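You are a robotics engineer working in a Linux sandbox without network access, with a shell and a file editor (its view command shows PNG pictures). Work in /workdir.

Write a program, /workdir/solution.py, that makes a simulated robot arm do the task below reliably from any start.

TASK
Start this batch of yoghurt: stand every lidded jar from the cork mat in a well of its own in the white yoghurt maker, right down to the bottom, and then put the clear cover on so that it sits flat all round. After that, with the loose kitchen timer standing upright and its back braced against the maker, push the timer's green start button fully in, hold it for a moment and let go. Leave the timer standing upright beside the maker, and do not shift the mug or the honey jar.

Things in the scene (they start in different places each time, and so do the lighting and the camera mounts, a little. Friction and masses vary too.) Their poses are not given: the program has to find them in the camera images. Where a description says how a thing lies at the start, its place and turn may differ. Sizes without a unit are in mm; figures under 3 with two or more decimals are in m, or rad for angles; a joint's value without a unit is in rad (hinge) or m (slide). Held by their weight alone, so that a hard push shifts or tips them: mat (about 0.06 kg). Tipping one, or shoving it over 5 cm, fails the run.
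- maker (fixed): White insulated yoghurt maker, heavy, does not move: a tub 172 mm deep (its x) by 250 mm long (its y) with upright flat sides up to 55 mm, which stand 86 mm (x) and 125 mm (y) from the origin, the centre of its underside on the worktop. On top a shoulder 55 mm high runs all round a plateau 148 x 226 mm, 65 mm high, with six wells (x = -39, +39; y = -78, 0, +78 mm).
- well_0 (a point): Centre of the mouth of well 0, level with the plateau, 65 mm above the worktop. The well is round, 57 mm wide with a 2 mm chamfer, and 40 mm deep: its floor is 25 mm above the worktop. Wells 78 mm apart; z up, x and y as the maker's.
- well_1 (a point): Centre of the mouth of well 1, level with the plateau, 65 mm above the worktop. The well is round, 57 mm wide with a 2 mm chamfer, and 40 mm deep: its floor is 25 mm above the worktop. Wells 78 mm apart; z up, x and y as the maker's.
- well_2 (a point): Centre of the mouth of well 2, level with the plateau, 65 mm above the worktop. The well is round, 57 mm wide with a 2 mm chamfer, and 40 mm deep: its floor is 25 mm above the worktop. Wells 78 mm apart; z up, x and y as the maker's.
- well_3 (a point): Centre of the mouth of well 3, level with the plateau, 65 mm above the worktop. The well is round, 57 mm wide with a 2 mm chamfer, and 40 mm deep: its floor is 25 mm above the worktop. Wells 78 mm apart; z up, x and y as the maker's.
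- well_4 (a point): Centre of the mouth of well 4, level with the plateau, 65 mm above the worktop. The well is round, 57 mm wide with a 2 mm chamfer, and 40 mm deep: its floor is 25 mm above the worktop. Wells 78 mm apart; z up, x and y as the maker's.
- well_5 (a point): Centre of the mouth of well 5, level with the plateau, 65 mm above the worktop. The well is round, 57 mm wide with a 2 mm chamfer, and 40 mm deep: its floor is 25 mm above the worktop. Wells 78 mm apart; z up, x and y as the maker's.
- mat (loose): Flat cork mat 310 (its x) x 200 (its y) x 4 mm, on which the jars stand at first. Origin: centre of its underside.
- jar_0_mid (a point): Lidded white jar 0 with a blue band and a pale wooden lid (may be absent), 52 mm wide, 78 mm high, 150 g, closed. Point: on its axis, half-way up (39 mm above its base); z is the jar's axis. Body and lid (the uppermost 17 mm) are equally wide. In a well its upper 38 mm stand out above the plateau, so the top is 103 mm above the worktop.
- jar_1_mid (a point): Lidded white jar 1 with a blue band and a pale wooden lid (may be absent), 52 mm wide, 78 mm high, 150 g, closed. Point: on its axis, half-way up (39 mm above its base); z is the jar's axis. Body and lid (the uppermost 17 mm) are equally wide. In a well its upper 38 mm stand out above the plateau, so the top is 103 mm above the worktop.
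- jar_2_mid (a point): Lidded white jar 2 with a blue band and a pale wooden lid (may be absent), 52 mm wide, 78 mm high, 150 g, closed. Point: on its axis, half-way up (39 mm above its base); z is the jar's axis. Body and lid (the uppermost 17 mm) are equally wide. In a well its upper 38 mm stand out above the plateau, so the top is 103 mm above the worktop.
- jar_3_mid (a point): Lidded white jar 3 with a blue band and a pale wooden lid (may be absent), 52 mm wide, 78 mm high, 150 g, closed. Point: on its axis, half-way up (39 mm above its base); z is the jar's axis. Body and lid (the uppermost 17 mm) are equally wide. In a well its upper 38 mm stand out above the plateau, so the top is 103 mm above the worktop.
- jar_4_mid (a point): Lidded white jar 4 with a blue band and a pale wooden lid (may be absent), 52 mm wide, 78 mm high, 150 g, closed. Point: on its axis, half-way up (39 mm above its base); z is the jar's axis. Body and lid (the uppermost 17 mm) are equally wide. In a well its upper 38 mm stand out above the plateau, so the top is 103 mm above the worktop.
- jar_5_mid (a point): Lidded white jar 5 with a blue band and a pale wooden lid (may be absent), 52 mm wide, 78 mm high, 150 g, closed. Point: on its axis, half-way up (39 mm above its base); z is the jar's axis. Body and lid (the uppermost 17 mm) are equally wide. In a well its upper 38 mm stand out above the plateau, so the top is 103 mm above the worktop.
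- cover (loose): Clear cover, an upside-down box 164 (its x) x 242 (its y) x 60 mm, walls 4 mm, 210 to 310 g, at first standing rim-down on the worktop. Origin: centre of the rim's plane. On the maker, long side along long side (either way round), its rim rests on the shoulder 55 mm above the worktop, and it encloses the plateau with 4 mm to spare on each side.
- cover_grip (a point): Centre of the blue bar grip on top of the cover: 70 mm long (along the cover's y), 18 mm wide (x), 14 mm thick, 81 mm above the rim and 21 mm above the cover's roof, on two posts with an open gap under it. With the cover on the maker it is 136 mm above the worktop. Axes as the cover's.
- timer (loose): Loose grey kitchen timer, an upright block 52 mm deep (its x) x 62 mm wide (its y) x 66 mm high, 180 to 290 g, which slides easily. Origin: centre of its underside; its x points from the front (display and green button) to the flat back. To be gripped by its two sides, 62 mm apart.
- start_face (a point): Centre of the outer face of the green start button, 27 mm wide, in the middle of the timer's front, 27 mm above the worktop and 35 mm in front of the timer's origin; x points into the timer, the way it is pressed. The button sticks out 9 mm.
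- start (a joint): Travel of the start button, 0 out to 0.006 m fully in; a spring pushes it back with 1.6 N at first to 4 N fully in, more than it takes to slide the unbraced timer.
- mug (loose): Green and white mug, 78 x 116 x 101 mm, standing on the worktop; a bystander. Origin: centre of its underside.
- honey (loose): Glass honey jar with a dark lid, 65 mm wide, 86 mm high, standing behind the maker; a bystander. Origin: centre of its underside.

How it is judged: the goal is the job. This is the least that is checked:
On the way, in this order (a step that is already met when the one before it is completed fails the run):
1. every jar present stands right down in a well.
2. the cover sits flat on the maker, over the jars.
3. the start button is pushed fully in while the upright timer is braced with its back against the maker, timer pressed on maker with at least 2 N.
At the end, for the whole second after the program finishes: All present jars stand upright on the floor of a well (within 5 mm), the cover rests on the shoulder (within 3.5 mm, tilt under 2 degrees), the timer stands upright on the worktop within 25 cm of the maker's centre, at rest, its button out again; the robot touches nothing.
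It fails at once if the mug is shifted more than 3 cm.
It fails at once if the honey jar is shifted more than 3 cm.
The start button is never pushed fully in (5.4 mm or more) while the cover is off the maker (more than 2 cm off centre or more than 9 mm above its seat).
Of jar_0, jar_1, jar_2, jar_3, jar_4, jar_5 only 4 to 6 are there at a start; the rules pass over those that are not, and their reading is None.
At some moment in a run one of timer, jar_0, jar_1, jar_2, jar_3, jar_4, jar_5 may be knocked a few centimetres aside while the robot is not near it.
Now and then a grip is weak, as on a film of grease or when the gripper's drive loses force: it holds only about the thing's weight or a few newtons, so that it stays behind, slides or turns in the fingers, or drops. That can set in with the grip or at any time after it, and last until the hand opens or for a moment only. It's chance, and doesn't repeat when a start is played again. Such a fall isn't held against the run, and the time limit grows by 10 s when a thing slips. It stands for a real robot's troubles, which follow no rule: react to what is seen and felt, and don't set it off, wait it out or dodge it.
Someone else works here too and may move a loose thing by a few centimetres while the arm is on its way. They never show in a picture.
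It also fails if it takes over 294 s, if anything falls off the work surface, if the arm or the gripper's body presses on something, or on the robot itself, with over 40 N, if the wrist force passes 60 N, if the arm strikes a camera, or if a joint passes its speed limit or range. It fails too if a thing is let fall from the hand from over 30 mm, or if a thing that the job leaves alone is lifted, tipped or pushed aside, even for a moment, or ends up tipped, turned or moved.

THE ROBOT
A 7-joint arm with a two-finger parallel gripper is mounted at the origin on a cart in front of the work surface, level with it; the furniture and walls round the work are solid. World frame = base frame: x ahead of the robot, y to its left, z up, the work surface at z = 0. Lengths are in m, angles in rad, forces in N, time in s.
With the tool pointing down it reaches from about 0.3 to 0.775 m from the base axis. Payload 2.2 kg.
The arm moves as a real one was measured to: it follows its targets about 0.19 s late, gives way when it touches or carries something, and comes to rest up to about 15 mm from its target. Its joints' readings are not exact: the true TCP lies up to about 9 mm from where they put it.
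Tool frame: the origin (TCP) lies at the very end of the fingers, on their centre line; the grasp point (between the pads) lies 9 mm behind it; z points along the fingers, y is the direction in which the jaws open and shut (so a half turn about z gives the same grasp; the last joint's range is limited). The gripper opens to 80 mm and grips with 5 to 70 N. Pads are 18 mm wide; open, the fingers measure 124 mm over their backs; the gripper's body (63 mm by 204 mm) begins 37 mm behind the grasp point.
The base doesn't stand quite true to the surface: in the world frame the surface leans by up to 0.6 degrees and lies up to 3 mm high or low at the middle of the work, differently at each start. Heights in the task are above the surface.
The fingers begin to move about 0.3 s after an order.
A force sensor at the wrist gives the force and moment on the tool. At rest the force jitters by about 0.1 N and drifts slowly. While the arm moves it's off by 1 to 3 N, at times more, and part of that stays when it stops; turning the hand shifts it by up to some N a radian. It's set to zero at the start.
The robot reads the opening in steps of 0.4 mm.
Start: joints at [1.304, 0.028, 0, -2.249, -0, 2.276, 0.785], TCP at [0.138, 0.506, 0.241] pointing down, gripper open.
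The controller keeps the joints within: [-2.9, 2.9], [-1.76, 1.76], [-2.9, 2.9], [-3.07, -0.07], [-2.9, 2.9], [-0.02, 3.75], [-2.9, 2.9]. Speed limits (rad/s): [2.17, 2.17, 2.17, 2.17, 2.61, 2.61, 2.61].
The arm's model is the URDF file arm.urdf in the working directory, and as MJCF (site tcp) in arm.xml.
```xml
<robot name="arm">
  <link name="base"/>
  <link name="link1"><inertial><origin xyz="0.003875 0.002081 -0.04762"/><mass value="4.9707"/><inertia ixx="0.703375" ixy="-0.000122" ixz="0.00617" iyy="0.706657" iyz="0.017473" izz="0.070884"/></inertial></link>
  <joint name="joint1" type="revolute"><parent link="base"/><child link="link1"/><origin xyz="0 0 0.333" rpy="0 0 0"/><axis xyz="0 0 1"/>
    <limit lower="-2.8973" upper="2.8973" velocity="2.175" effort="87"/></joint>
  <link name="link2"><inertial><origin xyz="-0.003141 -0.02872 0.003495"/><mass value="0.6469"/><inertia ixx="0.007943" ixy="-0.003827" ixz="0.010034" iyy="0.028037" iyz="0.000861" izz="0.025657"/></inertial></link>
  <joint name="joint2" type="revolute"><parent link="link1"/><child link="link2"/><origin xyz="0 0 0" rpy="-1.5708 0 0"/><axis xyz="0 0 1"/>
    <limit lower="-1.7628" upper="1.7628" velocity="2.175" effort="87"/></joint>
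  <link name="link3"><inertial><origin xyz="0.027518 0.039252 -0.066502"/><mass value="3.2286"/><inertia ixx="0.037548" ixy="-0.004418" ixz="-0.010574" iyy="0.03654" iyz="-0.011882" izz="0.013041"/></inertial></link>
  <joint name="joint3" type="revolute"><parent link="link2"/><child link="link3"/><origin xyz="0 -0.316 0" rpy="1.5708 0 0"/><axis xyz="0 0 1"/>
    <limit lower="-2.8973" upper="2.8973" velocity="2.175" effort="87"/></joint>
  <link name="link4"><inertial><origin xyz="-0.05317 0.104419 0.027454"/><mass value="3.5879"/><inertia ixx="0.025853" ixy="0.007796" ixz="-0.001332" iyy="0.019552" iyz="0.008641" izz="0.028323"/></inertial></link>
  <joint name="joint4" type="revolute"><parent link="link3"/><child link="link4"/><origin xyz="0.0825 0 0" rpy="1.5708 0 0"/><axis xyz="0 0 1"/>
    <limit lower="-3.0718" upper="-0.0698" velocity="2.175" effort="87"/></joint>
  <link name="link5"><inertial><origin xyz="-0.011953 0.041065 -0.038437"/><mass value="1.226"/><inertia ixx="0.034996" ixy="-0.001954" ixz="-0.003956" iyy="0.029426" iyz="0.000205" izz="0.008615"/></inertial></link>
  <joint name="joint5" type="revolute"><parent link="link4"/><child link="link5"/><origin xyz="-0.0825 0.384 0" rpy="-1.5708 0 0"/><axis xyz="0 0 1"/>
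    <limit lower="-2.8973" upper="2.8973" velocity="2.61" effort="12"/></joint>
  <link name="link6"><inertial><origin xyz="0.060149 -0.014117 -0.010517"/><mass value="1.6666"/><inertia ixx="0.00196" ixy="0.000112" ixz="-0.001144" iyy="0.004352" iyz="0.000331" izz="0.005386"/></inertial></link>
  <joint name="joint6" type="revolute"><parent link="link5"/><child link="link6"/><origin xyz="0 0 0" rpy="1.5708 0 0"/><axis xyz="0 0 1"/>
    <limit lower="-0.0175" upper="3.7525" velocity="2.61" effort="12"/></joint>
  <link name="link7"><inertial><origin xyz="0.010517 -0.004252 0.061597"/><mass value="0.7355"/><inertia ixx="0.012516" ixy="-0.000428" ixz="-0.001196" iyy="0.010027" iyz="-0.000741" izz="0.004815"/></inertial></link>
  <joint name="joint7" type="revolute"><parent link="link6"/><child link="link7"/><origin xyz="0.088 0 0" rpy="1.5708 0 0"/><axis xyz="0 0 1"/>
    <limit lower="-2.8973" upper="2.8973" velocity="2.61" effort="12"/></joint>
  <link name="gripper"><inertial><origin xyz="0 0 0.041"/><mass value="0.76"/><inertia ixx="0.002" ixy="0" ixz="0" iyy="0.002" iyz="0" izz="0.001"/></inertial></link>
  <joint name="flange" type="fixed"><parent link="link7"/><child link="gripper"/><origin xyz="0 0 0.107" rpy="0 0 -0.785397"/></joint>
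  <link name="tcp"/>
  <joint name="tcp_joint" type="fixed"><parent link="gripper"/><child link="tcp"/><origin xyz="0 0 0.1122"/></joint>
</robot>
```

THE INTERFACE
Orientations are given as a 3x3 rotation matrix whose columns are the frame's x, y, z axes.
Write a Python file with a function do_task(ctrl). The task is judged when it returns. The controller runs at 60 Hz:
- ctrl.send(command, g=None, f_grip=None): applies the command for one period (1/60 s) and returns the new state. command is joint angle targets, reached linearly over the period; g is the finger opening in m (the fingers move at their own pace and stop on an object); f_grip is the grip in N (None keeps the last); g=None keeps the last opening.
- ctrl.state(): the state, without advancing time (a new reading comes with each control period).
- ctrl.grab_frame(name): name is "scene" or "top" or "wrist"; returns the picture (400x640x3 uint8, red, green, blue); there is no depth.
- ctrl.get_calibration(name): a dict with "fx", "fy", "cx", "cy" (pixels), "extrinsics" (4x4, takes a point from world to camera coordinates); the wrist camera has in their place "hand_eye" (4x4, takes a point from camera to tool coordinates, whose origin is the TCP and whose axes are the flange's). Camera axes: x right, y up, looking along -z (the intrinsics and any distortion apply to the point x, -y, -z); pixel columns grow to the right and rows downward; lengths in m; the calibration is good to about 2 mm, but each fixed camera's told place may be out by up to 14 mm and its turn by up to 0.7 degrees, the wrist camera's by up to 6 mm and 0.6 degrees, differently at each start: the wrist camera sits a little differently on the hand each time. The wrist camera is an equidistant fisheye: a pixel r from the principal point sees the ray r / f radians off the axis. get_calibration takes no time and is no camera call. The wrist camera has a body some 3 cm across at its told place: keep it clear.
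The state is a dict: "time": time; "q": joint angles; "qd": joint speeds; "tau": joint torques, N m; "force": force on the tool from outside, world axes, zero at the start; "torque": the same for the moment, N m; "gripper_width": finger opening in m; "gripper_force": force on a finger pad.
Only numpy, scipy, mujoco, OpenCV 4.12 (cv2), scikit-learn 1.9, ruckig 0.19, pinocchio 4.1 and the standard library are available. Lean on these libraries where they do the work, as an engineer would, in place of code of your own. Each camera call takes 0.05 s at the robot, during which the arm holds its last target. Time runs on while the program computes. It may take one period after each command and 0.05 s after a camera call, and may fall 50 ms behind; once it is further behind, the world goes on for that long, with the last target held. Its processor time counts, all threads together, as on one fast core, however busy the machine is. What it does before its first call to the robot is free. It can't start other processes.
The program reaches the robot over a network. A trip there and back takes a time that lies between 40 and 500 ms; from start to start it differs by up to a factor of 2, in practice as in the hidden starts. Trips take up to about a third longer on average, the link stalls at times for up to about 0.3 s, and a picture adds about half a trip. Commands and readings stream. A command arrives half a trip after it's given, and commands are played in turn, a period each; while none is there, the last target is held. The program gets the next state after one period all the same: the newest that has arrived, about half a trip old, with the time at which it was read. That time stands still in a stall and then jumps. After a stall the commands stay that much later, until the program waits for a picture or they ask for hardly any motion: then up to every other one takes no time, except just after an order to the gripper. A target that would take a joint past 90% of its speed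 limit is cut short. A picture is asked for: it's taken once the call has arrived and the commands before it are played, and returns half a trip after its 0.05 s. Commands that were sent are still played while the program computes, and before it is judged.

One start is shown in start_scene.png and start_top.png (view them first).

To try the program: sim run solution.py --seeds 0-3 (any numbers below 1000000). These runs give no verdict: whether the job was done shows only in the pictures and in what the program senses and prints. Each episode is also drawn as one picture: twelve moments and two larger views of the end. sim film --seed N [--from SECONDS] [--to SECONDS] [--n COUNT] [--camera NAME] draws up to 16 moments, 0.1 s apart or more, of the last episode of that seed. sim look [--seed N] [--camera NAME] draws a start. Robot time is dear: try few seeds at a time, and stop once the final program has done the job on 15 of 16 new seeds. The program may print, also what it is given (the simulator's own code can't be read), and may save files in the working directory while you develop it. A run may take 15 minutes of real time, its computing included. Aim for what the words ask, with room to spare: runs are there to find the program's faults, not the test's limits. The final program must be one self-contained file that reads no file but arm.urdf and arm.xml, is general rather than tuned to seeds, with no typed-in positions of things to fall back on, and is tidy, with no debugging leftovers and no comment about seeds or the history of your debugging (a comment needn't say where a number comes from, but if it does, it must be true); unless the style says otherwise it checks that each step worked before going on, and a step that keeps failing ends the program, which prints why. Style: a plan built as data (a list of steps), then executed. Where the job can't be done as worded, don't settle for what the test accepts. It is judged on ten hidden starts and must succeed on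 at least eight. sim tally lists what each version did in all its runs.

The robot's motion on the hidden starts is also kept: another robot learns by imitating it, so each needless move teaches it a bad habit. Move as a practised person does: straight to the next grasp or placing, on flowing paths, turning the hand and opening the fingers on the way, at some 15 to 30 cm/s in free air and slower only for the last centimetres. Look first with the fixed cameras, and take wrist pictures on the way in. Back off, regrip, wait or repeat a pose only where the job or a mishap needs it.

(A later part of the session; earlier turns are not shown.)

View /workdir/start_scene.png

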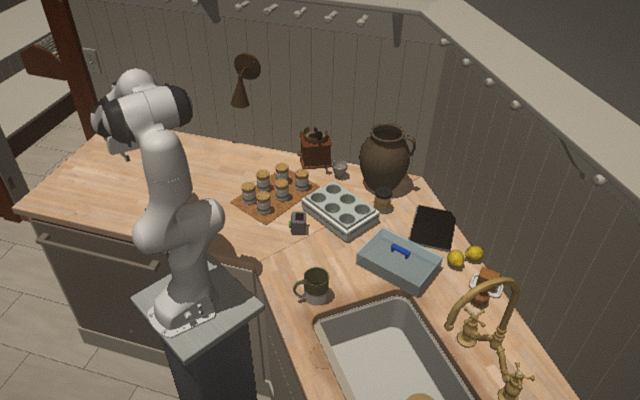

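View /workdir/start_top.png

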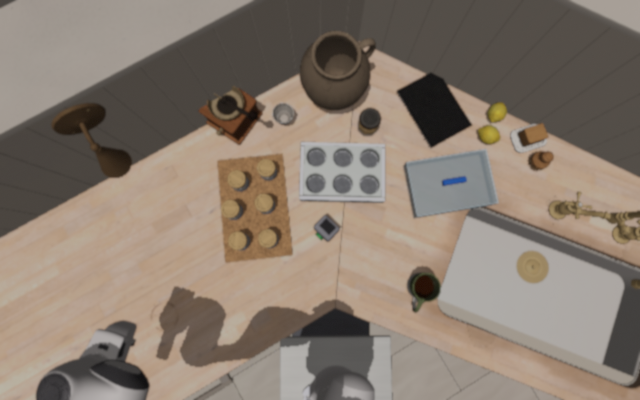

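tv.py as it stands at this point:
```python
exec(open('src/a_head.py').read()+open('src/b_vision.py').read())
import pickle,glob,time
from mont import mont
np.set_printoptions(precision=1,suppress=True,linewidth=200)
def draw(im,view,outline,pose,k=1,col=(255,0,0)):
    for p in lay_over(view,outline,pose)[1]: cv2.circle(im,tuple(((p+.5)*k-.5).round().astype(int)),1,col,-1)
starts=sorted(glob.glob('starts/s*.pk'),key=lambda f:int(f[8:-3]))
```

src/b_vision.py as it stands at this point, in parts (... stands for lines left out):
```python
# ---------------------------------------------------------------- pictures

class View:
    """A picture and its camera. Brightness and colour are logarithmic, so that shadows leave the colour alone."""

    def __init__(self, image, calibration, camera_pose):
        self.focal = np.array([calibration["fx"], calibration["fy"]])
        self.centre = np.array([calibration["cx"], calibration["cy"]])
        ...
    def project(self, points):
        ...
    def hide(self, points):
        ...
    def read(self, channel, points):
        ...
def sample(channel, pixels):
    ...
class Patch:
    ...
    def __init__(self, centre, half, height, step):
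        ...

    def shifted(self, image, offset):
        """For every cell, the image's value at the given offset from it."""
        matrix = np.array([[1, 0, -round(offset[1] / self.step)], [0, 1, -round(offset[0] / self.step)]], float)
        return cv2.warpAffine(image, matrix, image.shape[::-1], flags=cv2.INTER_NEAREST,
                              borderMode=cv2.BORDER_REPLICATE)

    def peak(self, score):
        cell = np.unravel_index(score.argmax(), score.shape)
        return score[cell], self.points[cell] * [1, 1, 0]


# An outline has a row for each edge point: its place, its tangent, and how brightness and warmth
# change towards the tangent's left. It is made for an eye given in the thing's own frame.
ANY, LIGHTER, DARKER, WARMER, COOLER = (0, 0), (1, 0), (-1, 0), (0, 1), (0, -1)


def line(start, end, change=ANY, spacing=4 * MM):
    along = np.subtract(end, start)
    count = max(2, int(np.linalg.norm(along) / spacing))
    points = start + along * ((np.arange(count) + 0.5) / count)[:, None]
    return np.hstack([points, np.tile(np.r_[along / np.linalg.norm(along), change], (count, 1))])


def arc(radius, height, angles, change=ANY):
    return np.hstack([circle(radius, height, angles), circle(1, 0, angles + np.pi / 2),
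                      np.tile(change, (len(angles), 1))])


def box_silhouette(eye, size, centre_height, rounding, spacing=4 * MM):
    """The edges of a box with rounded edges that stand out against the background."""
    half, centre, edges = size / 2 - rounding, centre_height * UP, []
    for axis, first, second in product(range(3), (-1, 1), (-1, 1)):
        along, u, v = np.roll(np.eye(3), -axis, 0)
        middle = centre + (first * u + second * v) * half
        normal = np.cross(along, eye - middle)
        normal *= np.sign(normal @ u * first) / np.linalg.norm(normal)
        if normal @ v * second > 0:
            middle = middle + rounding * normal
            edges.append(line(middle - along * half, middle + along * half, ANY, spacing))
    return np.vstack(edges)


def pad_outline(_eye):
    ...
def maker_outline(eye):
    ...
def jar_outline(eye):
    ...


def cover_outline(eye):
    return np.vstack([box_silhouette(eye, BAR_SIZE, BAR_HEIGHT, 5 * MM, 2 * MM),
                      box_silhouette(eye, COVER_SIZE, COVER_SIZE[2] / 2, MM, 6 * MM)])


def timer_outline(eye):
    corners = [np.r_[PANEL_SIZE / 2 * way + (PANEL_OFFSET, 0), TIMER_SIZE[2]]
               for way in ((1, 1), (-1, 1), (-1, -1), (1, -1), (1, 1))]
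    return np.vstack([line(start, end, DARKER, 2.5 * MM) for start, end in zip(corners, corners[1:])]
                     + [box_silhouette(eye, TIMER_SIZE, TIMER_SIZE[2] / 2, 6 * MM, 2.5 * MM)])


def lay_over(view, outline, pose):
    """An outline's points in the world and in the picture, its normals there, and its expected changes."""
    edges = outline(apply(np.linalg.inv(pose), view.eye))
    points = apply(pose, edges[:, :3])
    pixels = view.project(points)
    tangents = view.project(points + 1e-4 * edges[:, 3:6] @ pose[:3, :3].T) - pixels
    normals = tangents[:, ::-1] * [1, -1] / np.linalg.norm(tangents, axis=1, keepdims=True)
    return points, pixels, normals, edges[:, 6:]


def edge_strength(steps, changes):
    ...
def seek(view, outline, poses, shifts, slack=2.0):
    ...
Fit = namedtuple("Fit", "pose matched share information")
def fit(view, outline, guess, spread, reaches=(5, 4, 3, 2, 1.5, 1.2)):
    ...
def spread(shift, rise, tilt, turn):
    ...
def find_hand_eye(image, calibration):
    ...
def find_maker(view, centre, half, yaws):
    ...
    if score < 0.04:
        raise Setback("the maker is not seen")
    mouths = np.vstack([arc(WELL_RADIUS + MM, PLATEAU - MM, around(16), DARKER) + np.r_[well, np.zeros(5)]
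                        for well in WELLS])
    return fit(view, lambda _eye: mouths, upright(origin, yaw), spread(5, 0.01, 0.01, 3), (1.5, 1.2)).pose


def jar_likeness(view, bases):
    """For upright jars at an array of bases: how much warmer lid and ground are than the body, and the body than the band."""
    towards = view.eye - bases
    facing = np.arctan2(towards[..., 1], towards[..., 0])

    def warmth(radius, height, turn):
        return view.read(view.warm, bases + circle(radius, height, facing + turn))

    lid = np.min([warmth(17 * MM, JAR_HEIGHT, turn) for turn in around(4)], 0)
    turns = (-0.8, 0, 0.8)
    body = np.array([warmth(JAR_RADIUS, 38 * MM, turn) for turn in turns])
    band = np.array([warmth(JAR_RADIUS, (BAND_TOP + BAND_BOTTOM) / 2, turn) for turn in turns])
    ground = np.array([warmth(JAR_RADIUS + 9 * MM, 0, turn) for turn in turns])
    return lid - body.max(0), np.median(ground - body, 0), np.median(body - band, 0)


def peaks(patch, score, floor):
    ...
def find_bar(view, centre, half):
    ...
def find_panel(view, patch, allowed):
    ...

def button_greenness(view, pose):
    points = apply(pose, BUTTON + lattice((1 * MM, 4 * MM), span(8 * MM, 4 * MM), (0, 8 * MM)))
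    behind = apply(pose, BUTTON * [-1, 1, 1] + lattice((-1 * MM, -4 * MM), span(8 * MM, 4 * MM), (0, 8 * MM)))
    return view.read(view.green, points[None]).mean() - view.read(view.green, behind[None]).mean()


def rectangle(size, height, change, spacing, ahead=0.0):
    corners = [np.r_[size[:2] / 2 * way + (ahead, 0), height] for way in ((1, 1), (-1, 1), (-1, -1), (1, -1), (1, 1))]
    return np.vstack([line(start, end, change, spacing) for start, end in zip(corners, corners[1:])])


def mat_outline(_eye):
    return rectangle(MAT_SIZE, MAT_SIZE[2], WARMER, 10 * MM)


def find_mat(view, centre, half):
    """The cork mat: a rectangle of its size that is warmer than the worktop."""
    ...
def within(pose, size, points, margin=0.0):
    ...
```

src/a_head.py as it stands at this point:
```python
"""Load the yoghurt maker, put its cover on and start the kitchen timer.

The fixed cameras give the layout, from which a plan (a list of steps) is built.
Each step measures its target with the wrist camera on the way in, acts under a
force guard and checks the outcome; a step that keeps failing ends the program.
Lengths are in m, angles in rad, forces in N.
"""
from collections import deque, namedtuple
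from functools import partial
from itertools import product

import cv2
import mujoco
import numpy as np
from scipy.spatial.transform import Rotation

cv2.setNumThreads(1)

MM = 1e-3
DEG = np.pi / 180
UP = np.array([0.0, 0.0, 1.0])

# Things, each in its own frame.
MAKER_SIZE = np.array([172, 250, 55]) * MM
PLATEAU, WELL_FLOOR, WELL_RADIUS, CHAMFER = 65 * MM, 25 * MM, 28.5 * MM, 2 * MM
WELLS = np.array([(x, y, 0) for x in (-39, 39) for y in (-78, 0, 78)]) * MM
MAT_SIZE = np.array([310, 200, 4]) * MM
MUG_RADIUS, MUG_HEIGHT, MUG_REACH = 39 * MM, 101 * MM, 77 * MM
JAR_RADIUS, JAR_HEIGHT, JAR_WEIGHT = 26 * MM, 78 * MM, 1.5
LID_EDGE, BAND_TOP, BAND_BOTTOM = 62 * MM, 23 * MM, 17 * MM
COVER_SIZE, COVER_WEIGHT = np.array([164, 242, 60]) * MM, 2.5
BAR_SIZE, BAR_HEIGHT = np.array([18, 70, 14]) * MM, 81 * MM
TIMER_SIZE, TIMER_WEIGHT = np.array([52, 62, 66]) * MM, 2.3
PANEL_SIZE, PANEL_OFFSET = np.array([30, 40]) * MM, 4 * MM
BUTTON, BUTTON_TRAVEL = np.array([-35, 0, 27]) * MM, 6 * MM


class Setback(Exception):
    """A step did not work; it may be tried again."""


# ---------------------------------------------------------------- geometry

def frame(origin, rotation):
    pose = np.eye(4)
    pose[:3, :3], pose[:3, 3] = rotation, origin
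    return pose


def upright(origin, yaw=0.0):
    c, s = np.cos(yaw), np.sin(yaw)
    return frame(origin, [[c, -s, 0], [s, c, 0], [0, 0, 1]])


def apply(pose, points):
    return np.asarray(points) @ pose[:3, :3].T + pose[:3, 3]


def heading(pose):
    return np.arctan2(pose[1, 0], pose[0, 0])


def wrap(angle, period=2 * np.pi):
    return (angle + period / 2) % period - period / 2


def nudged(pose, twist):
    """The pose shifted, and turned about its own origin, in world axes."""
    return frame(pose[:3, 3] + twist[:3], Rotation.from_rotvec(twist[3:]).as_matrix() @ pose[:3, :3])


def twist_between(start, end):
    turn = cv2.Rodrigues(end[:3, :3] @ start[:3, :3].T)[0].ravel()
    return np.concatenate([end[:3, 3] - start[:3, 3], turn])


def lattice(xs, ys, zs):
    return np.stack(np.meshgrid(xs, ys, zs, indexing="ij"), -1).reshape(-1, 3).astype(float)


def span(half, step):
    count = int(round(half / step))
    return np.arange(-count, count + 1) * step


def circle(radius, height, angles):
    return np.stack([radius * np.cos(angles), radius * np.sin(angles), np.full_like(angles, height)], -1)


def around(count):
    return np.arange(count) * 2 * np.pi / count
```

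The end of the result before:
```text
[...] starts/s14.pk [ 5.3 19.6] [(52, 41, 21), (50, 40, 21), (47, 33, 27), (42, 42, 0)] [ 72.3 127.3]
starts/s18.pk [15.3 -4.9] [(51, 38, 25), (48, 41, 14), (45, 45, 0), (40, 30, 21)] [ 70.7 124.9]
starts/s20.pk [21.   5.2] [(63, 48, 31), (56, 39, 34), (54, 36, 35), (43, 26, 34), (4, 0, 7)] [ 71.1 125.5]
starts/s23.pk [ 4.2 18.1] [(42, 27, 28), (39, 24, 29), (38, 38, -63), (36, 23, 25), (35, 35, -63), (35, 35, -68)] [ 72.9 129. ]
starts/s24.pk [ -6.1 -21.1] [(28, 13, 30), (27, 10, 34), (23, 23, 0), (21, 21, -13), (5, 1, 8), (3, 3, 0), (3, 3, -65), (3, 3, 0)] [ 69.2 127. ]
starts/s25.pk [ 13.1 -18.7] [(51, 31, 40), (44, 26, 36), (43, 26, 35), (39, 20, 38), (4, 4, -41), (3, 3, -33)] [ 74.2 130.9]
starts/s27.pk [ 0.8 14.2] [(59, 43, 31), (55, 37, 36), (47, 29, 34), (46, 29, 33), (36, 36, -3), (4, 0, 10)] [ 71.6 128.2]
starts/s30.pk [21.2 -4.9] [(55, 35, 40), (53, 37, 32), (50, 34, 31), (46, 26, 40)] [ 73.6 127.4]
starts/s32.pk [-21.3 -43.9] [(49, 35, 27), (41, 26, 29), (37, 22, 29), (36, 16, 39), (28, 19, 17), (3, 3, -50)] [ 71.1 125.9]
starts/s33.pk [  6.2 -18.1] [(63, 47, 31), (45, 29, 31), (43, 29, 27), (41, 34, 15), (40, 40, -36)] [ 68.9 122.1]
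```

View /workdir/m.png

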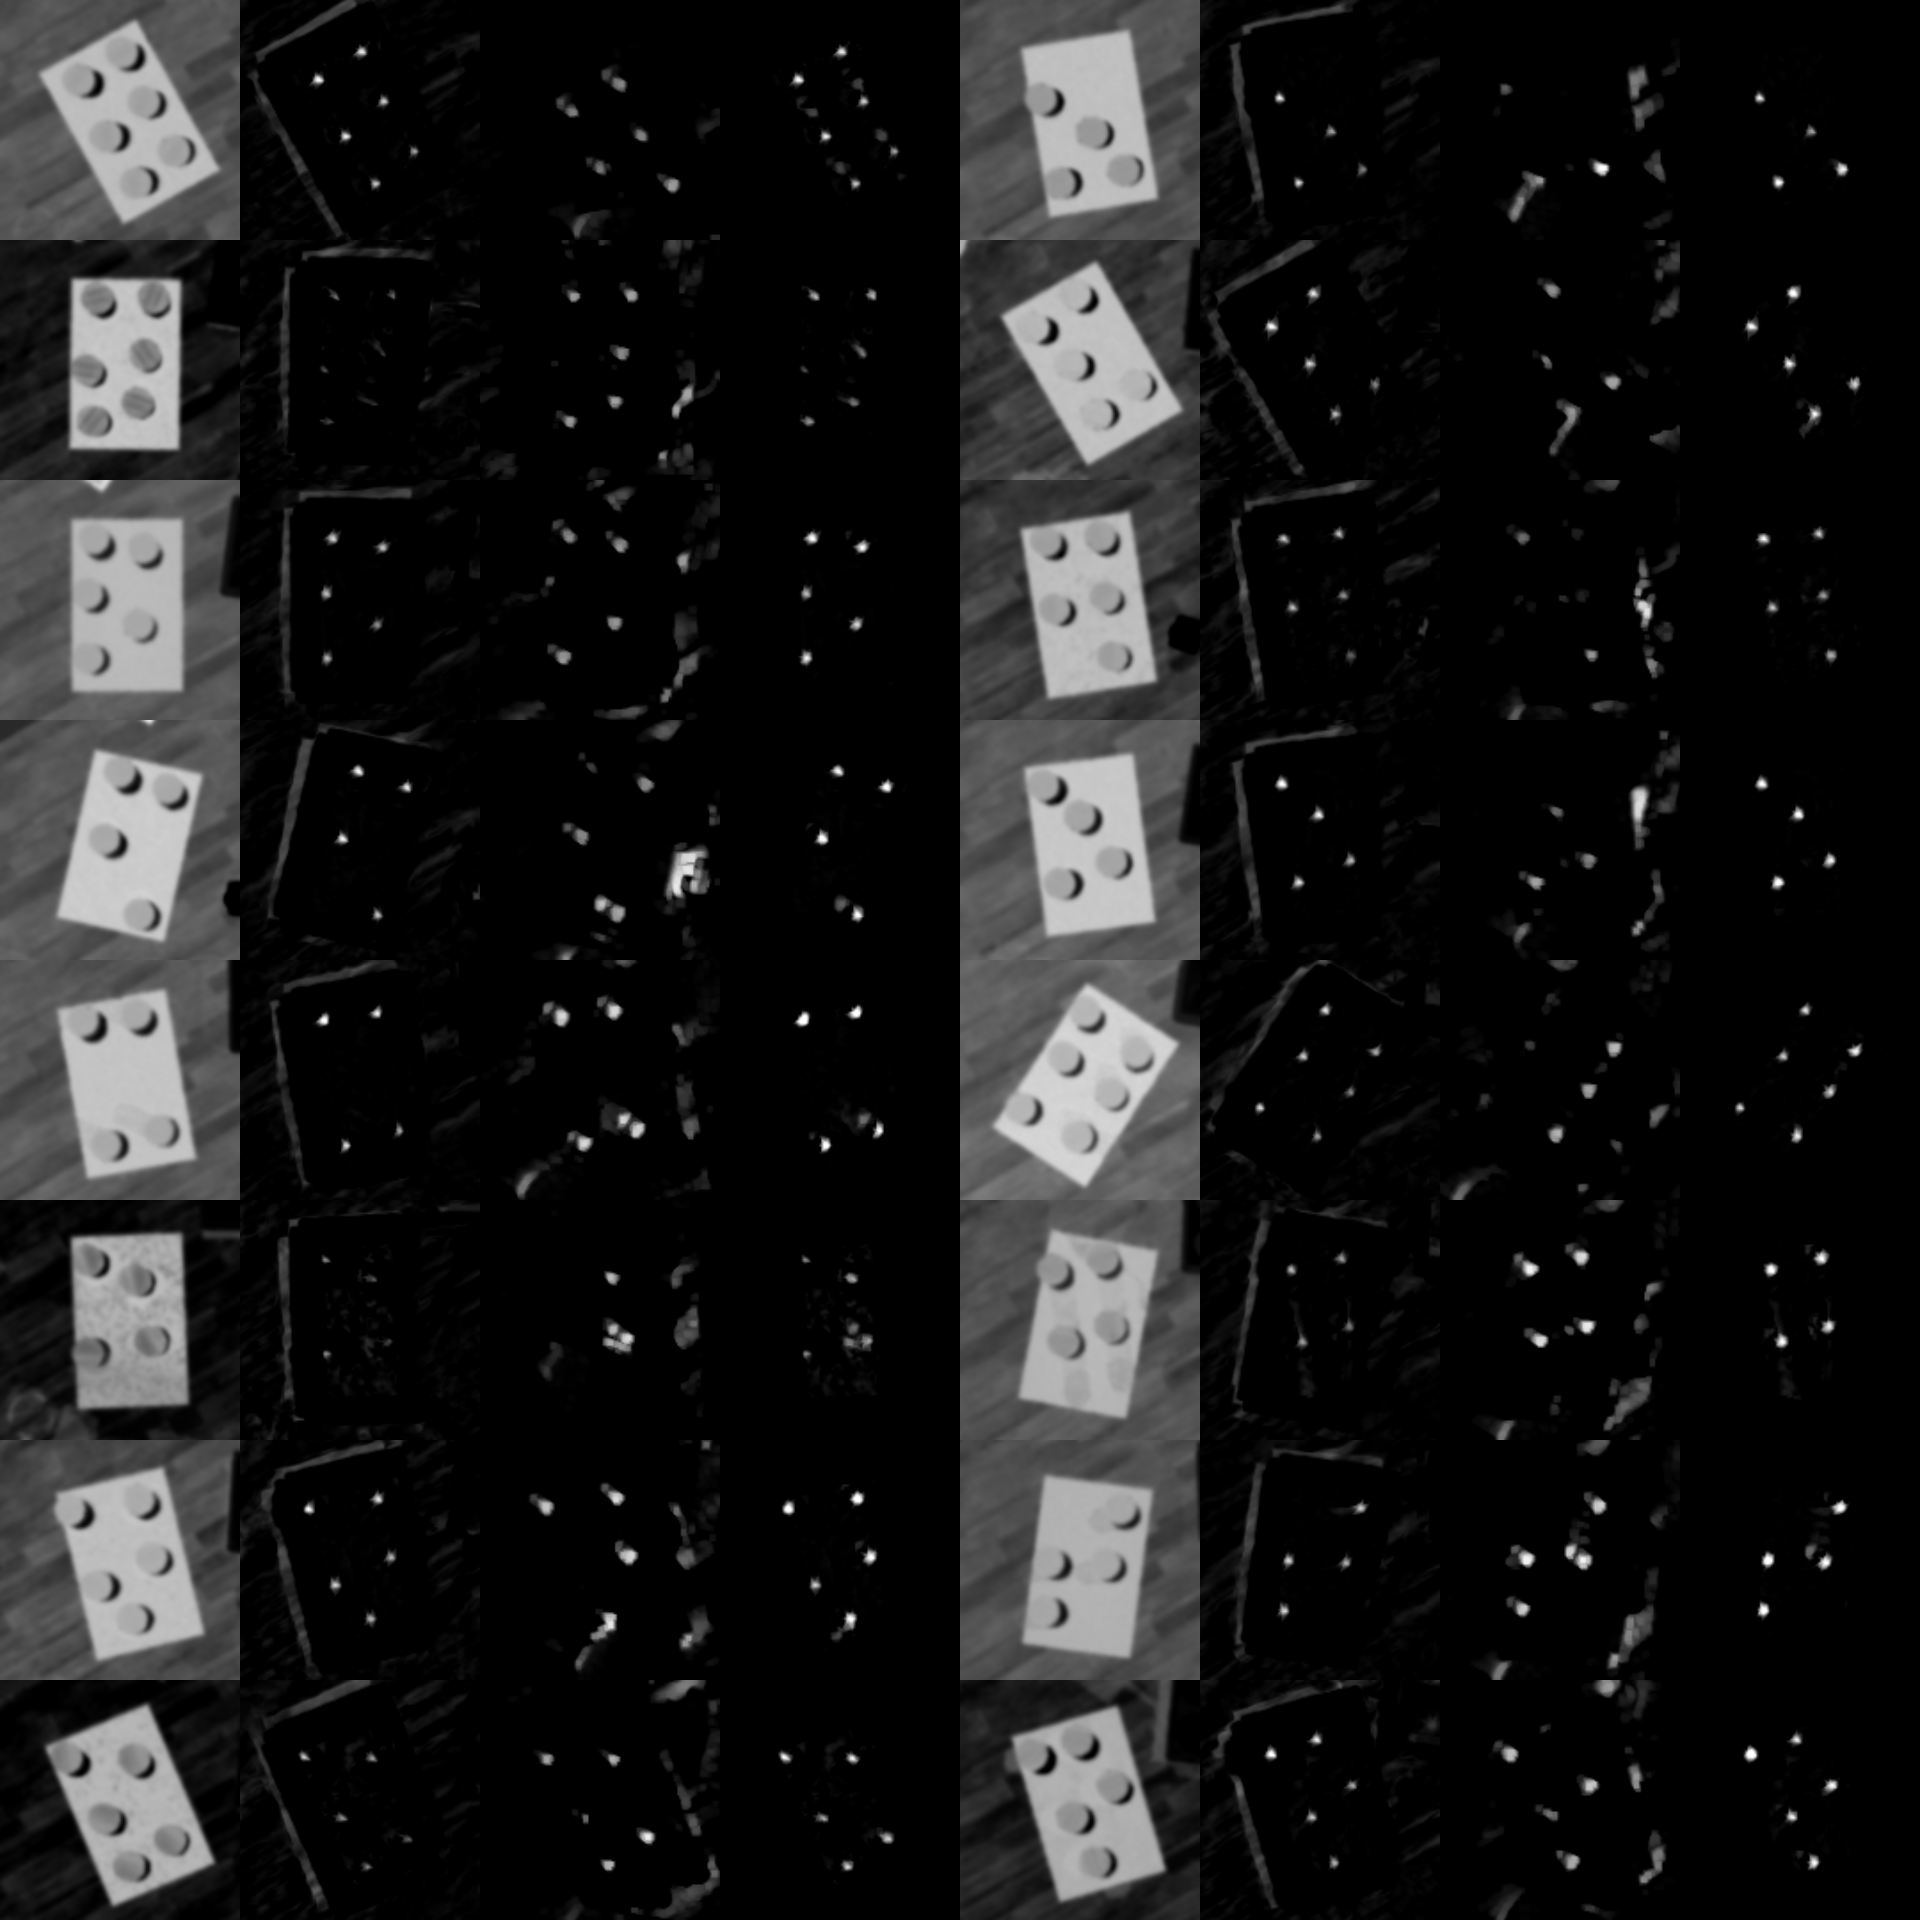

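```bash
cd /workdir; python - <<'E'
s=open('src/b_vision.py').read()
s=s[:s.index("def jar_likeness")]
a=s.index("def timer_outline");b=s.index("def lay_over")
s=s[:a]+'''def timer_outline(eye):
    return np.vstack([rectangle(PANEL_SIZE, TIMER_SIZE[2], DARKER, 2.5 * MM, PANEL_OFFSET),
                      box_silhouette(eye, TIMER_SIZE, TIMER_SIZE[2] / 2, 6 * MM, 2.5 * MM)])


def mat_outline(_eye):
    return rectangle(MAT_SIZE, MAT_SIZE[2], WARMER, 10 * MM)


'''+s[b:]
s=s.replace("def box_silhouette",'''def rectangle(size, height, change, spacing, ahead=0.0):
    corners = [np.r_[size[:2] / 2 * way + (ahead, 0), height] for way in ((1, 1), (-1, 1), (-1, -1), (1, -1), (1, 1))]
    return np.vstack([line(start, end, change, spacing) for start, end in zip(corners, corners[1:])])


def box_silhouette''')
s=s.replace('''    def peak(self, score):
        cell = np.unravel_index(score.argmax(), score.shape)
        return score[cell], self.points[cell] * [1, 1, 0]
''','''    def peak(self, score):
        """The highest score, and the place on the worktop under it."""
        cell = np.unravel_index(score.argmax(), score.shape)
        return score[cell], self.points[cell] * [1, 1, 0]

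    def peaks(self, score, floor, apart, most):
        """The places of the highest peaks above the floor."""
        places = []
        while len(places) < most and score.max() > floor:
            places.append(self.peak(score)[1])
            score = np.where(distance(self.points, places[-1]) < apart, -np.inf, score)
        return places
''')
s+='''def find_mat(view):
    """The cork mat: a rectangle of its size that is warmer than the worktop."""
    patch = Patch(*WORKSPACE, MAT_SIZE[2], 8 * MM)
    warm = view.read(view.warm, patch.points)
    edges = rectangle(MAT_SIZE, 0, WARMER, 45 * MM)
    points, inward = edges[:, :3], np.cross(UP, edges[:, 3:6]) * 12 * MM
    found = []
    for yaw in around(48)[:24]:
        inside, outside = (apply(upright(0, yaw), points + way * inward) for way in (1, -1))
        steps = [np.clip(patch.shifted(warm, a) - patch.shifted(warm, b), -0.2, 0.2) for a, b in zip(inside, outside)]
        found.append((*patch.peak(np.mean(steps, 0)), yaw))
    score, origin, yaw = max(found, key=lambda item: item[0])
    if score < 0.08:
        raise Setback("the mat is not seen")
    return fit(view, mat_outline, upright(origin, yaw), spread(10, 0.01, 0.01, 5), (3, 2, 1.5)).pose


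def jar_tones(view, bases):
    """For upright jars at an array of bases: warmth samples of lid, body, band and the ground before them."""
    towards = view.eye - bases
    facing = np.arctan2(towards[..., 1], towards[..., 0])

    def warmth(radius, height, turns=(-0.8, 0, 0.8)):
        return np.array([view.read(view.warm, bases + circle(radius, height, facing + turn)) for turn in turns])

    return (warmth(17 * MM, JAR_HEIGHT, around(6)), warmth(JAR_RADIUS, 38 * MM),
            warmth(JAR_RADIUS, (BAND_TOP + BAND_BOTTOM) / 2), warmth(JAR_RADIUS + 9 * MM, 0))


def find_jars_on_mat(view, mat):
    """Jars seen from high above: a lid and a sliver of white body, both cooler than the cork."""
    patch = Patch(mat[:3, 3], 0.19, MAT_SIZE[2], 3 * MM)
    on_mat = within(mat, MAT_SIZE, patch.points, -12 * MM)
    cork = np.percentile(view.read(view.warm, patch.points)[on_mat], 65)
    lid, body, _, ground = jar_tones(view, patch.points)
    score = np.median(np.minimum(ground, cork) - body, 0) + np.minimum(cork - lid.max(0), 0.2) \\
        + 0.5 * np.minimum(lid.min(0) - body.max(0), 0.1)
    DBG.append((patch,np.where(on_mat, score, -1)))
    return [place + MAT_SIZE[2] * UP for place in patch.peaks(np.where(on_mat, score, -1), 0.17, 48 * MM, 6)]


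def find_bar(view, centre, half):
    """The cover, by its blue bar; None if there is none."""
    patch = Patch(centre, half, centre[2] + BAR_HEIGHT + 3 * MM, 1.5 * MM if view.fisheye else 3 * MM)
    blue = -view.read(view.warm, patch.points)
    smooth = cv2.GaussianBlur(blue, (0, 0), 5 * MM / patch.step)
    peak, place = patch.peak(smooth)
    near = distance(patch.points, place) < 75 * MM
    roof = np.median(blue[near])
    labels = cv2.connectedComponents((near & (blue > (peak + roof) / 2)).astype(np.uint8))[1]
    points = patch.points[labels == labels.flat[smooth.argmax()]][:, :2]
    if peak - roof < 0.15 or not 0.5 < len(points) * patch.step ** 2 / (BAR_SIZE[0] * BAR_SIZE[1]) < 2:
        return None
    across = np.linalg.eigh(np.cov(points.T))[1][:, 0]
    return upright(np.r_[points.mean(0), centre[2]], wrap(np.arctan2(across[1], across[0]), np.pi))


def panel_contrast(view, patch):
    """How much each cell looks like the timer's black panel in its grey top, and at which yaw."""
    light = view.read(view.light, patch.points)
    inner = lattice((-8, 8), (-13, 0, 13), [0]) * MM
    border = np.array([(x, y, 0) for x in (-19, 19) for y in (-12, 12)]
                      + [(x, y, 0) for y in (-25, 25) for x in (-8, 8)]) * MM
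    yaws, contrasts = around(24)[:12], []
    for yaw in yaws:
        turned = upright(0, yaw)
        sides = [patch.shifted(light, a) + patch.shifted(light, b) for a, b in apply(turned, border).reshape(4, 2, 3)]
        contrasts.append(np.min(sides, 0) / 2 - np.max([patch.shifted(light, p) for p in apply(turned, inner)], 0))
    return np.max(contrasts, 0), yaws[np.argmax(contrasts, 0)]


def under_panel(place, yaw):
    """The timer's pose, given where the middle of its panel is."""
    return upright(place, yaw) @ upright((-PANEL_OFFSET, 0, 0))


def button_greenness(view, timer):
    """How much greener the button's place is than the same place at the timer's back."""
    button = BUTTON + lattice((MM, 4 * MM), span(8 * MM, 4 * MM), (0, 8 * MM))
    front, back = (view.read(view.green, apply(timer, button * [way, 1, 1])[None]).mean() for way in (1, -1))
    return front - back


def find_timer(top, scene, maker):
    """The timer, somewhere round the maker: a black panel from above, and a green button."""
    patch = Patch(maker[:3, 3], 0.36, TIMER_SIZE[2], 3 * MM)
    allowed = ~within(maker, MAKER_SIZE, patch.points, 15 * MM) & (distance(patch.points, np.zeros(3)) < REACH)
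    found = []
    for place in patch.peaks(np.where(allowed, panel_contrast(top, patch)[0], -1), 0.1, 60 * MM, 3):
        for yaw in around(24):
            score, pose = seek(top, timer_outline, [under_panel(place, yaw)], np.zeros((1, 3)), 1.5)
            found.append((score + button_greenness(top, pose) + 0.3 * button_greenness(scene, pose), pose))
    score, pose = max(found, key=lambda item: item[0], default=(0, None))
    DBG.append(sorted([f[0] for f in found if distance(f[1][:3,3],pose[:3,3])>.03]+[0])[-1:]+[score])
    if score < 0.2:
        raise Setback("the timer is not seen")
    return pose


def find_mug(view, maker):
    """The mug, a dark disc on the bright worktop before the maker, and the direction of its handle."""
    patch = Patch(*WORKSPACE, MUG_HEIGHT, 4 * MM)
    light = view.read(view.light, patch.points)
    inside = np.max([patch.shifted(light, p) for p in circle(MUG_RADIUS - 12 * MM, 0, around(8))], 0)
    outside = np.mean([patch.shifted(light, p) for p in circle(MUG_RADIUS + 12 * MM, 0, around(12))], 0)
    allowed = (apply(np.linalg.inv(maker), patch.points)[..., 0] < 0) & (distance(patch.points, np.zeros(3)) > 0.25)
    _, place = patch.peak(np.where(allowed, outside - inside, -1))
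    tips = [circle(radius, 0.7 * MUG_HEIGHT, around(36)) for radius in np.linspace(MUG_RADIUS + 14 * MM, MUG_REACH - 6 * MM, 4)]
    handle = view.read(view.green - 0.2 * view.light, place + np.array(tips)).min(0)
    return upright(place, around(36)[handle.argmax()])
'''
s=s.replace("# ---------------------------------------------------------------- pictures","DBG=[]\n# ---------------------------------------------------------------- pictures")
open('src/b_vision.py','w').write(s)
s=open('src/a_head.py').read()
s=s.replace("def lattice",'''def distance(points, place):
    """Distance in plan."""
    return np.linalg.norm(np.subtract(points, place)[..., :2], axis=-1)


def within(pose, size, points, margin=0.0):
    """Whether points lie over a thing's rectangular footprint."""
    return (np.abs(apply(np.linalg.inv(pose), points)[..., :2]) < size[:2] / 2 + margin).all(-1)


def lattice''').replace("\n\nclass Setback","""
REACH = 0.775
WORKSPACE = np.array([0.6, 0, 0]), 0.5  # centre and half-width of the square searched before the robot


class Setback""",1)
open('src/a_head.py','w').write(s)
E
cat > t4.py <<'E'
from tv import *
import os
ims=[];ref=pickle.load(open('starts/s3.pk','rb'))
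for s in range(36):
    real=os.path.exists(f'starts/s{s}.pk');o=pickle.load(open(f'starts/s{s}.pk','rb')) if real else dict(ref,top=cv2.imread(f'looks/top{s}.png')[:,:,::-1].copy(),scene=ref['scene']*0)
    top,sc=[View(o[n],o['cal'][n],np.linalg.inv(o['cal'][n]['extrinsics'])) for n in('top','scene')];t=time.time()
    M=find_maker(top,*WORKSPACE,span(87*DEG,3*DEG))
    if real: M2=find_maker(sc,M[:3,3],.19,heading(M)+span(3*DEG,3*DEG));sc.eye-=M2[:3,3]-M[:3,3]
    mat=find_mat(top);J=find_jars_on_mat(top,mat);P,S=DBG[-1];sc_=[int(100*S[distance(P.points,p)<.001].max()) for p in P.peaks(S,0,.048,8)]
    C=find_bar(top,*WORKSPACE);T=find_timer(top,sc,M);U=find_mug(top,M)
    print(s,len(J),sc_,np.array(DBG[-1])*100,int(heading(T)/DEG),M[:2,3]*1000,round(time.time()-t,2))
    im=o['top'].copy()
    for j in J:
        for q in top.project(circle(.026,.078,around(12))+j): cv2.circle(im,tuple(q.round().astype(int)),1,(255,0,0),-1)
    def seg(pose,a,b,c): cv2.line(im,*[tuple(top.project(apply(pose,p)).round().astype(int)) for p in(a,b)],c,1)
    seg(C,(0,-.1,.084),(0,.1,.084),(255,0,0));seg(T,(0,0,.066),(-.06,0,.066),(0,255,0));seg(U,(0,0,.1),(.08,0,.07),(255,255,0));seg(M,(0,-.1,.065),(0,.1,.065),(255,0,0))
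    ims.append(im[110:320,170:490])
mont(ims,cols=6)
E
python t4.py
```

View /workdir/m.png

```text
0 6 [58, 57, 56, 49, 48, 41, 4] [22.1 80.7] 14 [665.3 -38.8] 0.43
1 5 [60, 56, 51, 40, 36, 4] [ 0.  59.4] 29 [599.2  29.1] 0.28
2 6 [56, 52, 50, 47, 40, 38, 0, 0] [18.8 66.7] 29 [639.8 -30.6] 0.4
3 4 [61, 58, 51, 43, 1, 0] [ 0.  57.1] -75 [603.5 -39. ] 0.37
4 6 [53, 48, 44, 39, 36, 35, 4] [34.2 70.2] 45 [627.5 -78.5] 0.47
5 4 [33, 28, 27, 26, 4, 1, 0] [ 0.  57.4] 59 [610.4 -49.2] 0.36
6 6 [50, 49, 49, 45, 39, 37, 2, 2] [24.9 49.2] -30 [621.7 -48.6] 0.47
7 5 [58, 55, 53, 43, 32, 7, 2, 0] [24.2 63.6] 119 [542.4  91.6] 0.43
8 4 [53, 48, 46, 36, 1, 0] [26.7 57.5] -15 [631.3  25.8] 0.41
9 4 [52, 47, 44, 42, 2, 2] [18.3 62.6] 29 [642.  -64.1] 0.46
10 5 [47, 44, 43, 43, 33, 5] [21.6 67.3] 29 [601.8 -57. ] 0.41
11 4 [57, 53, 52, 44, 0, 0, 0] [64.  68.2] -30 [587.5 -57.4] 0.46
12 5 [50, 48, 48, 38, 31, 3, 1, 0] [ 0.  41.4] -105 [599.3 -43.9] 0.36
13 4 [47, 46, 46, 36, 1, 0, 0] [ 0.  54.5] 14 [646.4 -36.6] 0.35
14 4 [62, 61, 58, 48, 0, 0] [61.2 64.2] 75 [600.8 -10.1] 0.39
15 4 [48, 47, 42, 36, 4, 0, 0, 0] [ 0.  47.5] 14 [634.4 -30.1] 0.25
16 4 [52, 48, 38, 31, 5, 0] [18.  44.6] 75 [554.2  57.5] 0.29
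17 5 [44, 40, 40, 38, 30, 0] [18.8 58.5] -15 [641.6 -74.9] 0.31
18 4 [62, 59, 58, 51, 10, 3, 0] [26.2 55.9] 75 [522.5  25.8] 0.4
19 6 [39, 37, 37, 33, 29, 26, 4] [ 0.  58.5] -30 [611.8 -18.5] 0.32
20 4 [60, 58, 53, 39, 3, 2] [36.2 85.6] 14 [611.1 -66.1] 0.32
21 5 [43, 42, 41, 36, 34, 3, 2, 1] [14.8 47.9] 45 [599.8  69.1] 0.28
22 5 [61, 58, 57, 53, 47, 2, 2, 0] [ 0.  52.5] -15 [ 538.6 -100. ] 0.23
23 6 [54, 52, 51, 45, 39, 36] [21.6 67. ] 14 [667.4 -71.9] 0.32
24 4 [45, 43, 31, 26, 6, 6] [32.8 70.4] 14 [614.5  76.3] 0.32
25 4 [45, 40, 39, 31, 4, 3, 1] [28.5 59.2] 45 [632.6  -6.1] 0.4
26 6 [44, 44, 42, 35, 32, 32, 1] [17.3 54.1] 14 [545.9 -63.6] 0.35
27 5 [55, 50, 49, 42, 42, 2, 1, 1] [ 0.  61.1] 90 [556.6  36.8] 0.23
28 6 [61, 57, 56, 53, 49, 36, 6] [18.2 58.1] 29 [605.7  14.5] 0.33
29 4 [50, 49, 46, 36, 1, 0, 0, 0] [ 0.  66.6] -15 [587.8 -53.7] 0.23
30 4 [46, 45, 44, 40, 1, 1, 0] [28.9 71.8] -15 [603.2 -56.8] 0.32
31 5 [53, 49, 46, 43, 38, 5, 2, 0] [24.7 40.5] 59 [614.1 -13.3] 0.33
32 5 [58, 50, 49, 44, 34, 4, 4, 1] [ 0.  54.3] 105 [570.2  49.7] 0.29
33 5 [61, 57, 52, 46, 45, 4, 0] [66.7 73.2] 75 [638.7  14.1] 0.32
34 5 [48, 43, 41, 35, 32, 4] [ 0.  40.3] 14 [620.5 -24.4] 0.32
35 4 [35, 35, 34, 26, 2, 0, 0] [22.6 47.9] 0 [600.1  27.4] 0.41
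```

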